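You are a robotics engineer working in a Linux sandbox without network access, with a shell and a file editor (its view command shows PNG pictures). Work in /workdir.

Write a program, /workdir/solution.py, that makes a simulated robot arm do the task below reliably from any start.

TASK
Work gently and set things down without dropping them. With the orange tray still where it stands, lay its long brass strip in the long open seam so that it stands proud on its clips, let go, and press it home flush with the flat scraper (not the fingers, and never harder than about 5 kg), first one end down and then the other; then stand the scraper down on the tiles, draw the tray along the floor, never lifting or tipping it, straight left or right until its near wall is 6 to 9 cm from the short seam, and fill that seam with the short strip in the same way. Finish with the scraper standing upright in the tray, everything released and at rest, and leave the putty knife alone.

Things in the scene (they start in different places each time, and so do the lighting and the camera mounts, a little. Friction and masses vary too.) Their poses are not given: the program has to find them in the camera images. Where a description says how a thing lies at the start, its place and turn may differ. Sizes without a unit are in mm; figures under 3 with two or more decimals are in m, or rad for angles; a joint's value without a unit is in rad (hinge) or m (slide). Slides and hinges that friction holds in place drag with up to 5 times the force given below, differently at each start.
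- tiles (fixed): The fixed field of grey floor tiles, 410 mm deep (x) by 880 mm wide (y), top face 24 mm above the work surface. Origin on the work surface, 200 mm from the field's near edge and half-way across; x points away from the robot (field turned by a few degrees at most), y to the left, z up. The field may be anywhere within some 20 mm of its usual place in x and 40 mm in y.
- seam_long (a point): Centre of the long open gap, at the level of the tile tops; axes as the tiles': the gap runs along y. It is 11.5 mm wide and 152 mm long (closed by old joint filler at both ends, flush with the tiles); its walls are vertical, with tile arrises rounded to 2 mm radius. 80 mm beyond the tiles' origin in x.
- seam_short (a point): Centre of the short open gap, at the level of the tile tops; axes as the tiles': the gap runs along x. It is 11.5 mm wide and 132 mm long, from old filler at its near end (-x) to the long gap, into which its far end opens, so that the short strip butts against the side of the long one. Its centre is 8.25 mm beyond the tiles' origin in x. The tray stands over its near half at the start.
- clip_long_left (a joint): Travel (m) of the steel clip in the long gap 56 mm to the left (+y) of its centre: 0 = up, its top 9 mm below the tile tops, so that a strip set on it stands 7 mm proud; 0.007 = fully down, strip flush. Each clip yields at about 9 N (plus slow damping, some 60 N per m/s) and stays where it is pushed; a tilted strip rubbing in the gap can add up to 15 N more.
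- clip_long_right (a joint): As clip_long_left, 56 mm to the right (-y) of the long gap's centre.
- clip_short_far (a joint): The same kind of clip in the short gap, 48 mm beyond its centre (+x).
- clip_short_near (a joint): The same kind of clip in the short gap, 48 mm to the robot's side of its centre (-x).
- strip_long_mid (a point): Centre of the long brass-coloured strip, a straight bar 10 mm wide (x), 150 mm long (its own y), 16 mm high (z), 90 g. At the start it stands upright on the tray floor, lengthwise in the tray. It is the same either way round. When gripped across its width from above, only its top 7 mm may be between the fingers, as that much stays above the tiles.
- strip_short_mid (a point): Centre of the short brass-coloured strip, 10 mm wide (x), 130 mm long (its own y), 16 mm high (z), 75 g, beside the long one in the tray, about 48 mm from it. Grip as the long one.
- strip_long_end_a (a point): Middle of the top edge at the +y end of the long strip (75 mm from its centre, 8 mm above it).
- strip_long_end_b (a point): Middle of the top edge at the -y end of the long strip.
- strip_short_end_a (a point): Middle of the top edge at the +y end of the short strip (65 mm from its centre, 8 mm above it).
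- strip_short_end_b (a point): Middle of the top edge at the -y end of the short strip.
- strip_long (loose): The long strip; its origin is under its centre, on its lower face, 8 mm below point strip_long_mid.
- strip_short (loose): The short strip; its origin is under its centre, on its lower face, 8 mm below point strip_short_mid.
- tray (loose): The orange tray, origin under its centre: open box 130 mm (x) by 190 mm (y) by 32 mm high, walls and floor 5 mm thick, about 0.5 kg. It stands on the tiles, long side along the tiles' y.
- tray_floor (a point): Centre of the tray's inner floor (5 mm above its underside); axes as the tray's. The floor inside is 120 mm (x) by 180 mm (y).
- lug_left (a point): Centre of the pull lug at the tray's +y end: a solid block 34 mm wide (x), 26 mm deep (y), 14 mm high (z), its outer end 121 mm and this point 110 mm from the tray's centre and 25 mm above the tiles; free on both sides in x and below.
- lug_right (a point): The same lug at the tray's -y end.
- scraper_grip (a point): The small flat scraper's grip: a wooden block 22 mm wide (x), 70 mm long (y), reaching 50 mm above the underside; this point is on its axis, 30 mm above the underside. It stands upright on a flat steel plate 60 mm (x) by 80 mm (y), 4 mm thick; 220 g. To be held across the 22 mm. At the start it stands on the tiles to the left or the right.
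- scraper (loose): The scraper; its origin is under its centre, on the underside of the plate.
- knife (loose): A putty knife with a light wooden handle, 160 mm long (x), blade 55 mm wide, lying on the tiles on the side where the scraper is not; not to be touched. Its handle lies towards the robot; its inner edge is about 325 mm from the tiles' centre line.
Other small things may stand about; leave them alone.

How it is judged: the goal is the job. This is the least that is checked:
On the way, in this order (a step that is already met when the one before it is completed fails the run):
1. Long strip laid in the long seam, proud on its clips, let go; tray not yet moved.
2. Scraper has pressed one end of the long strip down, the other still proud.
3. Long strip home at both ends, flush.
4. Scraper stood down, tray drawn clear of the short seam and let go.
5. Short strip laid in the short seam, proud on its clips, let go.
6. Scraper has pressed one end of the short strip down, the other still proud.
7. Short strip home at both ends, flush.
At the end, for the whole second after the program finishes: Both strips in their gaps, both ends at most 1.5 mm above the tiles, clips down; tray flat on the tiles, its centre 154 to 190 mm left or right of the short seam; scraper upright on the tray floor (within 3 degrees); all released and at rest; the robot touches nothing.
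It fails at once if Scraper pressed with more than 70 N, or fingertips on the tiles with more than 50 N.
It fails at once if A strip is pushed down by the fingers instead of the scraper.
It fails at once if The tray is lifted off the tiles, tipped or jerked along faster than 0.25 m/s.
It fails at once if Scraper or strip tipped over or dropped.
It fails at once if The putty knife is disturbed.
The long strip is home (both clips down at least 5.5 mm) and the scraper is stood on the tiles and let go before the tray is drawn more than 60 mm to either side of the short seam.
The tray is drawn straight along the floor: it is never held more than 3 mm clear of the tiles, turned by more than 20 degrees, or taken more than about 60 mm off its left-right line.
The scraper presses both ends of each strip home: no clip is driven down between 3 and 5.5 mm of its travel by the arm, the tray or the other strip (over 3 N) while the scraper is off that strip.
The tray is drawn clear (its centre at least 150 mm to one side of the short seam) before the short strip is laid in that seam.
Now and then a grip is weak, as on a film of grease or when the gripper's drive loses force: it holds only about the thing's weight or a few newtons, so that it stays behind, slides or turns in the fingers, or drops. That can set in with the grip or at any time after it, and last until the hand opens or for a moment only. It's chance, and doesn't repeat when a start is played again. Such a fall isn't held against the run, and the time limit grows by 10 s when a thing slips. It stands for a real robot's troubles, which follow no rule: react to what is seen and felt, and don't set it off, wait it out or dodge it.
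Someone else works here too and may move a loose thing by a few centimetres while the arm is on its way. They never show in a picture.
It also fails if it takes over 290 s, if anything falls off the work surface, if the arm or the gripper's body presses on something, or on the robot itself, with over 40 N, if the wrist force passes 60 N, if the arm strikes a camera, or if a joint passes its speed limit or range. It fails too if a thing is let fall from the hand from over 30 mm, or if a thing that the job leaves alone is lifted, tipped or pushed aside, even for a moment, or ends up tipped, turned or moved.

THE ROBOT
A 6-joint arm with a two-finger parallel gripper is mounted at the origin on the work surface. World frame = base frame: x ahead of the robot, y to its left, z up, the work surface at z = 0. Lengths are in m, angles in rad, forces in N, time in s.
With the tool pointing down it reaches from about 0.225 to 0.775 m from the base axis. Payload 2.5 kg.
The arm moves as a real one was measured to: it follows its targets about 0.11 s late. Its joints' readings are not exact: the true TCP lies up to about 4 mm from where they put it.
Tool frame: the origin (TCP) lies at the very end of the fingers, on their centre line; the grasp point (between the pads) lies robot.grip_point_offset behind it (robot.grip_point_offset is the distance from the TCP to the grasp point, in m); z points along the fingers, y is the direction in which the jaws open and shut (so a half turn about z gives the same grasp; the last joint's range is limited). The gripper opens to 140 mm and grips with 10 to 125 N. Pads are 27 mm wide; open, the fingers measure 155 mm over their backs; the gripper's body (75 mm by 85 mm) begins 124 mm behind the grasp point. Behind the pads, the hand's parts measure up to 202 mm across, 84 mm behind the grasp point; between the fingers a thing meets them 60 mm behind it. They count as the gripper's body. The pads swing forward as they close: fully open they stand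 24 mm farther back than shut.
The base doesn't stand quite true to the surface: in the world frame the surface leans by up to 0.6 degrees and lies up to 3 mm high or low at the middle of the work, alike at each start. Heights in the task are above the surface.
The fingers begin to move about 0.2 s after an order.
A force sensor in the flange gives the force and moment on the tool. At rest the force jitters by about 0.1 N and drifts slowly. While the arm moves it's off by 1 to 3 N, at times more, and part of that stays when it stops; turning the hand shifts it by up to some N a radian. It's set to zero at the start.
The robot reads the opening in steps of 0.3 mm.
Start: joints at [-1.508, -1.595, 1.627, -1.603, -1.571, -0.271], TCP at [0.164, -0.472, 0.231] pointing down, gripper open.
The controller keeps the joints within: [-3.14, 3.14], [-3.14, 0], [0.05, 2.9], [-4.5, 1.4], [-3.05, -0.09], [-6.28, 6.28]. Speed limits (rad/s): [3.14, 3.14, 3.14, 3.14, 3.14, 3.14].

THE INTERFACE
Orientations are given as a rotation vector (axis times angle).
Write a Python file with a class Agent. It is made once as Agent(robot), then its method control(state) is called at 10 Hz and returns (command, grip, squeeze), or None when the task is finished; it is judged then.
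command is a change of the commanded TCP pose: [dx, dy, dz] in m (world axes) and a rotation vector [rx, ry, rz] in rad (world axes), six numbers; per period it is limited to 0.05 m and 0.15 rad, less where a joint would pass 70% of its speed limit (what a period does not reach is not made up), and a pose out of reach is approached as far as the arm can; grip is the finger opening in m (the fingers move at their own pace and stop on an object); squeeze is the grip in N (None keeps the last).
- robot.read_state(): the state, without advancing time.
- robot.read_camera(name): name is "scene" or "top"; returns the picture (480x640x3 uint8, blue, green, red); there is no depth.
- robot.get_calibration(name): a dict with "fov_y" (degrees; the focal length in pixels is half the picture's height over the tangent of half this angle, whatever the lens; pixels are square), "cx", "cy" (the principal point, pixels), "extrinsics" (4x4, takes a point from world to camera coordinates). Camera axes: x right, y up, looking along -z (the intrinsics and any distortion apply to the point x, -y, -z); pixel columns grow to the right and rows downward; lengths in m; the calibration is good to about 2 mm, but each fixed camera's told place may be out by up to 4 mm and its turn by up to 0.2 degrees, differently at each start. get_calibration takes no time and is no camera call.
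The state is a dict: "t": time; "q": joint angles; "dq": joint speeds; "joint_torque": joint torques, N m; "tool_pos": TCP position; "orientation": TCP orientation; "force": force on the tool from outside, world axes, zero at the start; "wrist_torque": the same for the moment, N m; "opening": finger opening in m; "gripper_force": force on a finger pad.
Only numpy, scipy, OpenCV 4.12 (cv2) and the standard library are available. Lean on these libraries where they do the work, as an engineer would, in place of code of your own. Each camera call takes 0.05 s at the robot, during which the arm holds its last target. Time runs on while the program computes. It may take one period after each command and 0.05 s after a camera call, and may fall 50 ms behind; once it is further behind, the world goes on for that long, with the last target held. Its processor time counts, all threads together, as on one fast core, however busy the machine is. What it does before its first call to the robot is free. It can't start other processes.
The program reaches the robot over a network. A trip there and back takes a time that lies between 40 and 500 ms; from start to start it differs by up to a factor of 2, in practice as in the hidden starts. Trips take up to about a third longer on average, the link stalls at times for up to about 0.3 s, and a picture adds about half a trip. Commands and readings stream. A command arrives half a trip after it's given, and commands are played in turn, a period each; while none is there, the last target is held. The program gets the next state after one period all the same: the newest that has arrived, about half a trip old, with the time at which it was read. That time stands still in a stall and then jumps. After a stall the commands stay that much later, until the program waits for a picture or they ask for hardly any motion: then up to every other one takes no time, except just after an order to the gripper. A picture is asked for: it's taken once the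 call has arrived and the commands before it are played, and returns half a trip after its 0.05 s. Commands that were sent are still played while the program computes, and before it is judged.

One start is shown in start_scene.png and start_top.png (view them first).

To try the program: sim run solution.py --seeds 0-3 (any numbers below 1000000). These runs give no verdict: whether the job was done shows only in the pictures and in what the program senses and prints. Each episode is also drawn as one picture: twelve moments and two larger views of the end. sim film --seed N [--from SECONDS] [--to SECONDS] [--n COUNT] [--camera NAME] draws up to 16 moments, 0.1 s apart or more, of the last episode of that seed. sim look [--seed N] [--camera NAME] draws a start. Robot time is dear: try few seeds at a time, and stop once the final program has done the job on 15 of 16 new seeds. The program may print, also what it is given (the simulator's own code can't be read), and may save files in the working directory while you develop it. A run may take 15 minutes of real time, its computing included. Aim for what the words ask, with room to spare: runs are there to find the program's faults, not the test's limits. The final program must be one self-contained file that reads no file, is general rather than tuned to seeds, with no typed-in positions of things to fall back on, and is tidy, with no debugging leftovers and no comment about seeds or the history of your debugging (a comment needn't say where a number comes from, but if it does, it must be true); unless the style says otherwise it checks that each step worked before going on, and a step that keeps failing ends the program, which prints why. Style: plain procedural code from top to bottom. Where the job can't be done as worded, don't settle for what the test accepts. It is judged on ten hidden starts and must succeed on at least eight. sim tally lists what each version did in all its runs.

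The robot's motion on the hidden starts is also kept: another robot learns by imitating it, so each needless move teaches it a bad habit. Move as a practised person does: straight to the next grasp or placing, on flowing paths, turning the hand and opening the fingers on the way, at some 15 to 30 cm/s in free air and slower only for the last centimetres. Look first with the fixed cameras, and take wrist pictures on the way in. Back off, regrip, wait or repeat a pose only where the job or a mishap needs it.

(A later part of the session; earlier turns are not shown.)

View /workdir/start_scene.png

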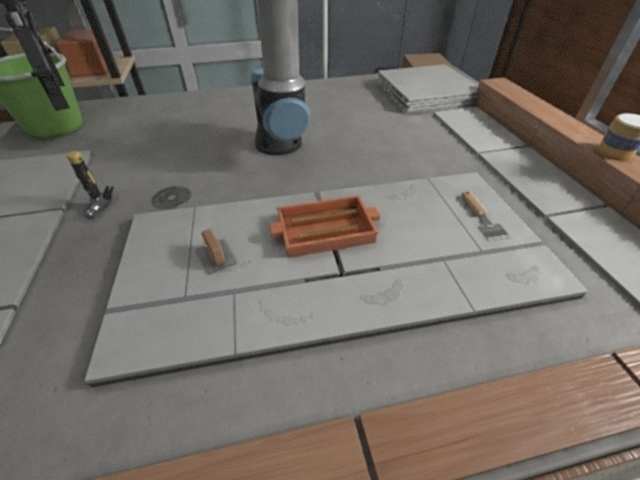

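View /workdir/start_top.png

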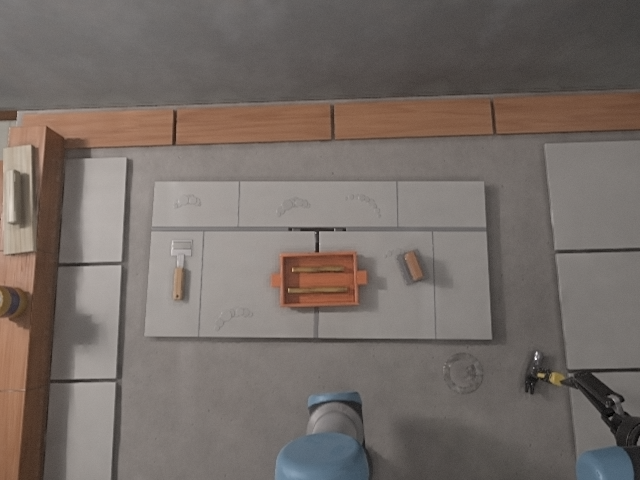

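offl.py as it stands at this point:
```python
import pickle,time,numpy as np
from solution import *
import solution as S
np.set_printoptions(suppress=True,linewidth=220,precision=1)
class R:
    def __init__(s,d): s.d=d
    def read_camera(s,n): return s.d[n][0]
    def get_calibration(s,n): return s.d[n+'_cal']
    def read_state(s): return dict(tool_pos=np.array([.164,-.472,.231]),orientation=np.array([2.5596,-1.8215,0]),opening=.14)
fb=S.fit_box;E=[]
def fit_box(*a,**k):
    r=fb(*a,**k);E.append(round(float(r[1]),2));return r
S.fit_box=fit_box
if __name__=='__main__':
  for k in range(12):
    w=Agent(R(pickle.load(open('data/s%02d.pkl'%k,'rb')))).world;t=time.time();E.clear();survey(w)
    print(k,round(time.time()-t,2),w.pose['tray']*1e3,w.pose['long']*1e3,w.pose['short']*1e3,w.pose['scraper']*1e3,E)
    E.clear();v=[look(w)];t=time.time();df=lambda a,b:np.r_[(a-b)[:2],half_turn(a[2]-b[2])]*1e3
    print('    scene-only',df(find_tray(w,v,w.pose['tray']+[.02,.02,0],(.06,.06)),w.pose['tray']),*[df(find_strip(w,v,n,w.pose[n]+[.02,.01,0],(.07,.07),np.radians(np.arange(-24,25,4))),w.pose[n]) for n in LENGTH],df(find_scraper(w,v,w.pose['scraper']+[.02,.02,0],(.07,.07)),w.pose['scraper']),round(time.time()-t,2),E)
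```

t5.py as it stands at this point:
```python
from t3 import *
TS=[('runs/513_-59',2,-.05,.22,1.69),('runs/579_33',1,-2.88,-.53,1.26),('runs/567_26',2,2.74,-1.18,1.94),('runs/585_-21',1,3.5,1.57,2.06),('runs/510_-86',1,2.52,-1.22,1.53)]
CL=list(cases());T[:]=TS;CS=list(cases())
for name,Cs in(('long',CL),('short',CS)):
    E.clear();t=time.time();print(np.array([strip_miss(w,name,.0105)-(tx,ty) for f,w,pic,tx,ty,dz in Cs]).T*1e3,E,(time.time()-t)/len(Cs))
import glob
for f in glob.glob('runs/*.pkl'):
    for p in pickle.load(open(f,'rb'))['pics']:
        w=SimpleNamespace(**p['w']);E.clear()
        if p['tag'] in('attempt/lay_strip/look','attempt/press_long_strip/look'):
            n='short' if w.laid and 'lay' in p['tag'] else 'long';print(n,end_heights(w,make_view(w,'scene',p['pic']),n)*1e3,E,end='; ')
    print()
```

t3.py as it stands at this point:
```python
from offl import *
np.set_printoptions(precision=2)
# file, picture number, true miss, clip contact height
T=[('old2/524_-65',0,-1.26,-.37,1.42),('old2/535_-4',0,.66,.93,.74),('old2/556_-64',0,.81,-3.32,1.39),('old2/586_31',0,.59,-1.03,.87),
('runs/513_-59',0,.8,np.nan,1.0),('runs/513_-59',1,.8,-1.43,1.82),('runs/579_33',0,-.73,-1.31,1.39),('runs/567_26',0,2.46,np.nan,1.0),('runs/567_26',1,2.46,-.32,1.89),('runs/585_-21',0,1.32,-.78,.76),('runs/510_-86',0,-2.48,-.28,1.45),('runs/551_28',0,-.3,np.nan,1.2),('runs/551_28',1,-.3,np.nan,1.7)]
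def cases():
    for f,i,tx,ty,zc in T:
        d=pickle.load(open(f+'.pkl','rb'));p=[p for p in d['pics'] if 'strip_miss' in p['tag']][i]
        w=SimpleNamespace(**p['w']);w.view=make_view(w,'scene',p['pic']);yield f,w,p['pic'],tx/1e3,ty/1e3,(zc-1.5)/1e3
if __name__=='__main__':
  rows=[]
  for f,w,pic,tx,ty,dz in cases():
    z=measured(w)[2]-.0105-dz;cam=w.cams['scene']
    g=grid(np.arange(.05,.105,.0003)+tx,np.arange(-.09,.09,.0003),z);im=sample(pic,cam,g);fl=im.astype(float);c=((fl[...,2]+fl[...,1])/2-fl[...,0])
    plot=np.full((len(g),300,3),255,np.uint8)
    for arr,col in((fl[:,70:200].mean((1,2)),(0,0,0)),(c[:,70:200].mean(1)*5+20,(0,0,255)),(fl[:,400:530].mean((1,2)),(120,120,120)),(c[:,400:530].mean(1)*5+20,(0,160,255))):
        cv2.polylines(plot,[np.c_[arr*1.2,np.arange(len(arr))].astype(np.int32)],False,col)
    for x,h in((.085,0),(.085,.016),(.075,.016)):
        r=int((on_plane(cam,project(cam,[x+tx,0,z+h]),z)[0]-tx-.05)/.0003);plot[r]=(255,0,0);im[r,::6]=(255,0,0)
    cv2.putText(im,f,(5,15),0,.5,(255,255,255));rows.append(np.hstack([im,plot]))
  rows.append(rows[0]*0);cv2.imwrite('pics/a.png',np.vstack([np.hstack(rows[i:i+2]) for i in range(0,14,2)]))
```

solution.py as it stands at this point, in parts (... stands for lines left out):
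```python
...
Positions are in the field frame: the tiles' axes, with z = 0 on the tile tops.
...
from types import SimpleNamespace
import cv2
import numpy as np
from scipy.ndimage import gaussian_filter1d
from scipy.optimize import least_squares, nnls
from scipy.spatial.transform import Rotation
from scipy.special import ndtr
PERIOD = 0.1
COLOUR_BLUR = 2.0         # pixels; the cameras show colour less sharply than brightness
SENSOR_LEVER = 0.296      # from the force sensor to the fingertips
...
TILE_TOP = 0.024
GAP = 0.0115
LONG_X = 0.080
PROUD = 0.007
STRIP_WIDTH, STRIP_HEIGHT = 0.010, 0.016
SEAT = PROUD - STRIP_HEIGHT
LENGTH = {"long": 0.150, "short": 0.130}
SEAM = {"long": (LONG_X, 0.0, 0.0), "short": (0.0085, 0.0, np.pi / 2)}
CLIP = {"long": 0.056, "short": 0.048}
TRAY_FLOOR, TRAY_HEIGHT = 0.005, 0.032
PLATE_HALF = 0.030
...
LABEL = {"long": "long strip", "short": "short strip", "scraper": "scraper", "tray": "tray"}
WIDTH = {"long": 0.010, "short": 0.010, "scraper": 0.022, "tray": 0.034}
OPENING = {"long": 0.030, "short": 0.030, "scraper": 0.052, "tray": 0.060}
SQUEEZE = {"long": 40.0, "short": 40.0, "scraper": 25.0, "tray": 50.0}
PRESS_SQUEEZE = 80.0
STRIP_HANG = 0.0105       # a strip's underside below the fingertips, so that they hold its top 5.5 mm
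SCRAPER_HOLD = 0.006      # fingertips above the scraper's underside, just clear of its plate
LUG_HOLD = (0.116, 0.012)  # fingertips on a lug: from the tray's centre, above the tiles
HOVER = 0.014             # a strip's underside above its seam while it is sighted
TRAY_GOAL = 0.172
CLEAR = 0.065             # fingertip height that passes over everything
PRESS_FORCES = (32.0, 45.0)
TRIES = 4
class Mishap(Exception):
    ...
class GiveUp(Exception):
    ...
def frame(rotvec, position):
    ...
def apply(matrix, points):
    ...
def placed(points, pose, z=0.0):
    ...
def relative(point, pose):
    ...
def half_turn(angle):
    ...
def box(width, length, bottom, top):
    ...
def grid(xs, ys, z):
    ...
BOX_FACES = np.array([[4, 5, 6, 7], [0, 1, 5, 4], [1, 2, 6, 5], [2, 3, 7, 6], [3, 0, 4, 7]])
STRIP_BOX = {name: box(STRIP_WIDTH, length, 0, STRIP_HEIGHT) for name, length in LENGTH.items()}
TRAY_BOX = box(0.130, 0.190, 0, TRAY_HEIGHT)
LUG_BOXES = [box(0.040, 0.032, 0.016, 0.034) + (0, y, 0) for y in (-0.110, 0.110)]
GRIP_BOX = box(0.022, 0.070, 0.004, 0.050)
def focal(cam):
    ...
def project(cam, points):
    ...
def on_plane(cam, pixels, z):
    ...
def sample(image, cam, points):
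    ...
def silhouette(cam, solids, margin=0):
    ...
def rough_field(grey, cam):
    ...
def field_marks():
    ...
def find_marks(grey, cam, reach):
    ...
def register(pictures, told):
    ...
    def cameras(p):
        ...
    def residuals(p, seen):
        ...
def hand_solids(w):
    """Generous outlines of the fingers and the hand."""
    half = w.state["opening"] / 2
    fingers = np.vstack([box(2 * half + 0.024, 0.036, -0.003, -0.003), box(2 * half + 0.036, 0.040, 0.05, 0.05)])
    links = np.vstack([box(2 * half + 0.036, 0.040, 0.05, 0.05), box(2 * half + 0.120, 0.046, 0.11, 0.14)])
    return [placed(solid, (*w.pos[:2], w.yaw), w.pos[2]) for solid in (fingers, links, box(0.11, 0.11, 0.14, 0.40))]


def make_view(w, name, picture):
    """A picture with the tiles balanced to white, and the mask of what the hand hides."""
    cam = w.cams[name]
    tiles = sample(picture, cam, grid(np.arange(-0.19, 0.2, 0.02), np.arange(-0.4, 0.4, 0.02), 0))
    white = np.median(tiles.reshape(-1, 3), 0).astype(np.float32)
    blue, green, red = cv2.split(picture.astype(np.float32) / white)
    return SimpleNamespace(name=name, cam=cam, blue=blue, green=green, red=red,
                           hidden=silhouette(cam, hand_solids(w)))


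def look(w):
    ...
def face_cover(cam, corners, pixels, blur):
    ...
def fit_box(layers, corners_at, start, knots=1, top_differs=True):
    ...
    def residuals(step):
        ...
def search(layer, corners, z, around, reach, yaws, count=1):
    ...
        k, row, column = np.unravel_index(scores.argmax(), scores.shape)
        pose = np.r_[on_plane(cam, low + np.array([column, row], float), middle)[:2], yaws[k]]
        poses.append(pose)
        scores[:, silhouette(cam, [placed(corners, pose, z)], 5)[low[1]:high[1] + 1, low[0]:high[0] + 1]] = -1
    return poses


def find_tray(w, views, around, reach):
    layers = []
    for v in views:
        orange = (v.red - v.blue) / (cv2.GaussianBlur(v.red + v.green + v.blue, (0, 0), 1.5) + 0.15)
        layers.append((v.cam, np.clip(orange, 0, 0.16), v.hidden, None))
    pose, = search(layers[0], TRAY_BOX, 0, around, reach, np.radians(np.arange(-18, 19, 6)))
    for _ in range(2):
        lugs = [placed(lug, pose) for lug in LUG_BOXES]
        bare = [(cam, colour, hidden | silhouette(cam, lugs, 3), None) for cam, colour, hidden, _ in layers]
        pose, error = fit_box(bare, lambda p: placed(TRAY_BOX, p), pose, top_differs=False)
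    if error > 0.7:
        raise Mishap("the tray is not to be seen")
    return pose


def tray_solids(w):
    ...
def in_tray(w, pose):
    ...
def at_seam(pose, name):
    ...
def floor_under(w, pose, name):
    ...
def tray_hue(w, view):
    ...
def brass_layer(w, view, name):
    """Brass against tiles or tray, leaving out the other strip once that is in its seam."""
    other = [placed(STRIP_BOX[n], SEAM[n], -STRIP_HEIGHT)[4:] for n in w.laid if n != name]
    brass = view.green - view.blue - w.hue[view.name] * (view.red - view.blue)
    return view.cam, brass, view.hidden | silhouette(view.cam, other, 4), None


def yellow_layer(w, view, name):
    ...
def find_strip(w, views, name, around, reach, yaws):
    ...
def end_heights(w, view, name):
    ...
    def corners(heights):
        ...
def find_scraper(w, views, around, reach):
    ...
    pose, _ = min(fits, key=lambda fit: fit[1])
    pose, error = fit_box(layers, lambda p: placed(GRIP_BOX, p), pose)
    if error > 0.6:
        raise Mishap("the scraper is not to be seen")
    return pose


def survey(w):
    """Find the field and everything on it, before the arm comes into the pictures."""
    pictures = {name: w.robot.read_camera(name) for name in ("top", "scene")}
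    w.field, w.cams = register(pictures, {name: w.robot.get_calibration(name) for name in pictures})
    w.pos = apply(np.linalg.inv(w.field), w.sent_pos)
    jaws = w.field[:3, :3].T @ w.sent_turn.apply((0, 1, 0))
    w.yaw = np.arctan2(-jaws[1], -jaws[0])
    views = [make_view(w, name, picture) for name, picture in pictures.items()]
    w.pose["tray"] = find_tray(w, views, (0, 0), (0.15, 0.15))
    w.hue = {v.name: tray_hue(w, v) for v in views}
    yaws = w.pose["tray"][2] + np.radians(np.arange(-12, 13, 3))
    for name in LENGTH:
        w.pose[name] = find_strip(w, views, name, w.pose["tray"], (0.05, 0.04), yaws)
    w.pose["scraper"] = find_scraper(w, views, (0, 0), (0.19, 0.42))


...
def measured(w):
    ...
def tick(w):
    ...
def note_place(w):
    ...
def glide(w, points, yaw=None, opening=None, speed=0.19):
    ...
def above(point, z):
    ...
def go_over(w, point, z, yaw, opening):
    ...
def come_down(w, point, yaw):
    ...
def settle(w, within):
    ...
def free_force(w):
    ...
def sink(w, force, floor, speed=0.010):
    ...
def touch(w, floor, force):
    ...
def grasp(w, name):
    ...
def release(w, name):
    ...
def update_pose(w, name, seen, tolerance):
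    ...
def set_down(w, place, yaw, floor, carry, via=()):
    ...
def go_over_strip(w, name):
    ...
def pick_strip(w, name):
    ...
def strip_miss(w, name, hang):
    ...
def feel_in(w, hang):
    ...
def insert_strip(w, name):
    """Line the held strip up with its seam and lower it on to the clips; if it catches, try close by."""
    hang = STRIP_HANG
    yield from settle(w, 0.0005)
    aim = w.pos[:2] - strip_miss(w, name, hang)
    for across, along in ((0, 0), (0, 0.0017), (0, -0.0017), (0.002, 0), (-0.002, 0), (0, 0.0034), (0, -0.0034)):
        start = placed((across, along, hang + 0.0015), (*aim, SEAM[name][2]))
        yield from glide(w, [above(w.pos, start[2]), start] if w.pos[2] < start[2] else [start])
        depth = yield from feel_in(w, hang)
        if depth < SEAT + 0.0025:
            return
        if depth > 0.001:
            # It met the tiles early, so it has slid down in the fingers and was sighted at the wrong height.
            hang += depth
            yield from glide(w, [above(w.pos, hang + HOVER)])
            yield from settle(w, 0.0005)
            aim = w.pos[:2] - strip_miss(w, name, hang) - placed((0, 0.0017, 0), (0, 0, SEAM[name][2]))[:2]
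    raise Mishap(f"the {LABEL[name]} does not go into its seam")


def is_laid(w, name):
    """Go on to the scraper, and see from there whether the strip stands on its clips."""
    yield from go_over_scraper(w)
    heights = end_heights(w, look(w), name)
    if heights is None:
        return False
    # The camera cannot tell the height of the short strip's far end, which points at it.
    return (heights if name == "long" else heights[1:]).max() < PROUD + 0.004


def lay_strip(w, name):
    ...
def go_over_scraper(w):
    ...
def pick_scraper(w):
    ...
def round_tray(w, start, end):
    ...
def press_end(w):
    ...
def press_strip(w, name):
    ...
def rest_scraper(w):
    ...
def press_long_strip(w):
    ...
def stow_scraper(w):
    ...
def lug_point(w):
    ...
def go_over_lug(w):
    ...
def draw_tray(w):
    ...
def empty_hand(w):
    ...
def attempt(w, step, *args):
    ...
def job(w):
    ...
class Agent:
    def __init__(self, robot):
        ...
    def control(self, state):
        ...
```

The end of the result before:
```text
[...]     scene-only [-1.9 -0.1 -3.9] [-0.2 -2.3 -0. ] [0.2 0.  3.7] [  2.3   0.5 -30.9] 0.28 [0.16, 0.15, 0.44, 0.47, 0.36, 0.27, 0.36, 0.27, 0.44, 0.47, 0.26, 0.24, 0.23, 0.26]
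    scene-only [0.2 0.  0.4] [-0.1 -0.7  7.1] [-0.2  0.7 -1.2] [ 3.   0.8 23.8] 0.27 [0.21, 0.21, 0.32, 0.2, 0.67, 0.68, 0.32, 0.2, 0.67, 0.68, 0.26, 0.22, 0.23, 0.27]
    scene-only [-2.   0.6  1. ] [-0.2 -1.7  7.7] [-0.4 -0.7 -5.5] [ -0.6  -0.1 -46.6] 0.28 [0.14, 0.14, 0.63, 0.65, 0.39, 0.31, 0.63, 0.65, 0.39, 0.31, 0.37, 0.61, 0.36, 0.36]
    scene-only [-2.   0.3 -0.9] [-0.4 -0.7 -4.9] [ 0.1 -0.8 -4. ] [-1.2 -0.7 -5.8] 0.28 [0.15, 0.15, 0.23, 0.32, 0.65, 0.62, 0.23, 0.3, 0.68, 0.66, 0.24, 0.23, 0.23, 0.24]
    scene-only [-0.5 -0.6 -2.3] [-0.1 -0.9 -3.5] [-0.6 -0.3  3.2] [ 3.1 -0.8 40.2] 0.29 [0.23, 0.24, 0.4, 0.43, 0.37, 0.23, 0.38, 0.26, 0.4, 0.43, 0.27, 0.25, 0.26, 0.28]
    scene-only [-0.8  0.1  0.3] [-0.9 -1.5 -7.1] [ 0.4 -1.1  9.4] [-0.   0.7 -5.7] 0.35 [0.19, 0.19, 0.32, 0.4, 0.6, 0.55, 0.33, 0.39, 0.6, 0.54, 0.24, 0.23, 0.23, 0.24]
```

```bash
cd /workdir; python3 - <<'E'
s=open('solution.py').read()
def rep(a,b):
    global s
    assert s.count(a)==1,(s.count(a),a); s=s.replace(a,b)
def between(a,b,new):
    global s
    i=s.index(a);j=s.index(b,i);s=s[:i]+new+s[j:]
rep("    brass = view.green - view.blue - w.hue[view.name] * (view.red - view.blue)\n","    brass = np.maximum(view.green - view.blue - w.hue[view.name] * (view.red - view.blue), 0)\n")
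between('    """Generous outlines','def make_view','''    """Generous outlines of the fingers, the hand, and the scraper if it is held."""
    spread = w.state["opening"]
    solids = [np.vstack([box(spread + 0.024, 0.036, -0.003, -0.003), box(spread + 0.036, 0.040, 0.05, 0.05)]),
              np.vstack([box(spread + 0.036, 0.040, 0.05, 0.05), box(spread + 0.120, 0.046, 0.11, 0.14)]),
              box(0.11, 0.11, 0.14, 0.40)]
    if w.held == "scraper":
        solids.append(box(0.075, 0.095, -0.012, 0.046))
    return [placed(solid, (*w.pos[:2], w.yaw), w.pos[2]) for solid in solids]


''')
between("def find_tray","    pose, = search",'''def orangeness(view):
    return (view.red - view.blue) / (cv2.GaussianBlur(view.red + view.green + view.blue, (0, 0), 1.5) + 0.15)


def find_tray(w, views, around, reach):
    layers = [(v.cam, np.clip(orangeness(v), 0, 0.16), v.hidden, None) for v in views]
''')
rep("def survey(w):",'''def scraper_in_tray(w, view):
    """Whether the scraper stands on the tray's floor: its plate hides the orange there, clear of the walls."""
    tray = w.pose["tray"]
    floor = grid(np.arange(-0.058, 0.035, 0.002), np.arange(-0.080, 0.081, 0.002), TRAY_FLOOR + 0.004)
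    orange = sample(orangeness(view), view.cam, placed(floor, tray))
    covered = orange < 0.65 * np.percentile(orange, 80)
    if not 0.0025 < covered.sum() * 0.002 ** 2 < 0.0080:
        return False
    return abs(floor[covered][:, 1].mean()) < 0.045


def survey(w):''')
between("    hang = STRIP_HANG\n    yield from settle(w, 0.0005)","def is_laid",'''    hang, aim = STRIP_HANG, None
    shifts = [(0, 0), (0, 0.0017), (0, -0.0017), (0.002, 0), (-0.002, 0), (0, 0.0034), (0, -0.0034)]
    while shifts and hang < STRIP_HEIGHT:
        if aim is None:
            yield from settle(w, 0.0005)
            aim = w.pos[:2] - strip_miss(w, name, hang)
        start = placed((*shifts[0], hang + 0.0015), (*aim, SEAM[name][2]))
        yield from glide(w, [above(w.pos, start[2]), start] if w.pos[2] < start[2] else [start])
        depth = yield from feel_in(w, hang)
        if depth < SEAT + 0.0025:
            return
        if depth > 0.001:
            # It met the tiles early, so it has slid down in the fingers and was sighted at the wrong height.
            hang, aim = hang + depth, None
            yield from glide(w, [above(w.pos, hang + HOVER)])
        else:
            shifts.pop(0)
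    raise Mishap(f"the {LABEL[name]} does not go into its seam")


''')
open('solution.py','w').write(s)
E
python3 offl.py | cut -c1-220 | grep scene; cat > t6.py <<'E'
from offl import *
import glob
rows=[]
for f in glob.glob('runs/*.pkl'):
    for p in pickle.load(open(f,'rb'))['pics']:
        w=SimpleNamespace(**p['w'])
        if 'stow' in p['tag'] :
            v=make_view(w,'scene',p['pic']);print(scraper_in_tray(w,v))
            g=placed(grid(np.arange(-.1,.08,.001),np.arange(-.12,.12,.001),.009),w.pose['tray']);o=sample(orangeness(v),v.cam,g)
            rows.append(np.vstack([sample(p['pic'],v.cam,g),cv2.cvtColor((o*700).clip(0,255).astype(np.uint8),8),cv2.cvtColor((o<.65*np.percentile(o[42:135,40:200],80)).astype(np.uint8)*255,8)]))
cv2.imwrite('pics/a.png',np.hstack(rows))
E
python3 t6.py
```

View /workdir/pics/a.png

```text
    scene-only [-2.1 -0.3  0.3] [-0.2  0.8  1.2] [-0.3 -0.3 -7.6] [1.7 1.1 5.9] 0.27 [0.16, 0.16, 0.47, 0.51, 0.32, 0.23, 0.33, 0.23, 0.5, 0.53, 0.18, 0.12, 0.13, 0.18]
    scene-only [0.1 0.3 4.9] [ 0.4  0.3 -0.1] [ 0.7 -0.3 -2. ] [  0.3   1.5 -33. ] 0.32 [0.25, 0.24, 0.2, 0.31, 0.51, 0.46, 0.2, 0.29, 0.53, 0.49, 0.3, 0.68, 0.3, 0.3]
    scene-only [-2.3  0.2  0.5] [-0.1 -0.9 -1.5] [ 0.1 -1.1  1. ] [  2.   -0.3 -45.7] 0.29 [0.16, 0.16, 0.25, 0.35, 0.6, 0.53, 0.25, 0.32, 0.58, 0.51, 0.21, 0.18, 0.21, 0.21]
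    scene-only [-1.7 -0.   0.8] [ 0.5 -1.3 -7.9] [-0.2 -0.4  2.6] [  1.7   0.4 -30.5] 0.28 [0.19, 0.19, 0.33, 0.22, 0.55, 0.57, 0.33, 0.22, 0.55, 0.57, 0.32, 0.3, 0.29, 0.32]
    scene-only [-1.8  0.5  2.1] [-0.1 -1.3  7.6] [-0.2 -1.  10. ] [  1.4  -0.4 -61.4] 0.28 [0.18, 0.18, 0.37, 0.22, 0.28, 0.38, 0.3, 0.21, 0.38, 0.46, 0.28, 0.42, 0.26, 0.27]
    scene-only [-1.6  0.6  4.9] [-0.  -1.  -0.6] [ 0.2 -0.7  2.7] [  2.4   0.6 -29.3] 0.28 [0.15, 0.14, 0.24, 0.35, 0.38, 0.36, 0.24, 0.33, 0.4, 0.36, 0.25, 0.24, 0.24, 0.25]
    scene-only [-1.9 -0.1 -3.9] [ 0.1 -2.6  1.6] [0.3 0.  3.3] [  2.3   0.5 -30.9] 0.28 [0.16, 0.15, 0.31, 0.23, 0.34, 0.38, 0.31, 0.23, 0.37, 0.42, 0.26, 0.24, 0.23, 0.26]
    scene-only [0.2 0.  0.4] [-0.1 -0.7  6.9] [ 0.   0.6 -1.1] [ 3.   0.8 23.8] 0.28 [0.21, 0.21, 0.3, 0.16, 0.68, 0.69, 0.3, 0.16, 0.66, 0.67, 0.26, 0.22, 0.23, 0.27]
    scene-only [-2.   0.6  1. ] [ 0.  -2.1  6.6] [-0.4 -0.6 -5.3] [ -0.6  -0.1 -46.6] 0.28 [0.14, 0.14, 0.54, 0.57, 0.33, 0.26, 0.54, 0.55, 0.33, 0.26, 0.37, 0.61, 0.36, 0.36]
    scene-only [-2.   0.3 -0.9] [-0.2 -0.7 -4.7] [ 0.1 -0.9 -3.1] [-1.2 -0.7 -5.8] 0.29 [0.15, 0.15, 0.19, 0.31, 0.67, 0.63, 0.2, 0.28, 0.66, 0.63, 0.24, 0.23, 0.23, 0.24]
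    scene-only [-0.5 -0.6 -2.3] [ 0.3 -1.1 -4.7] [ 0.  -0.4  1.8] [ 3.1 -0.8 40.2] 0.27 [0.23, 0.24, 0.35, 0.42, 0.31, 0.18, 0.31, 0.18, 0.33, 0.4, 0.27, 0.25, 0.26, 0.28]
    scene-only [-0.8  0.1  0.3] [-0.  -1.5 -3.8] [ 0.5 -0.8  7.1] [-0.   0.7 -5.7] 0.31 [0.19, 0.19, 0.3, 0.38, 0.57, 0.51, 0.31, 0.37, 0.57, 0.51, 0.24, 0.23, 0.23, 0.24]
True
True
True
True
True
```

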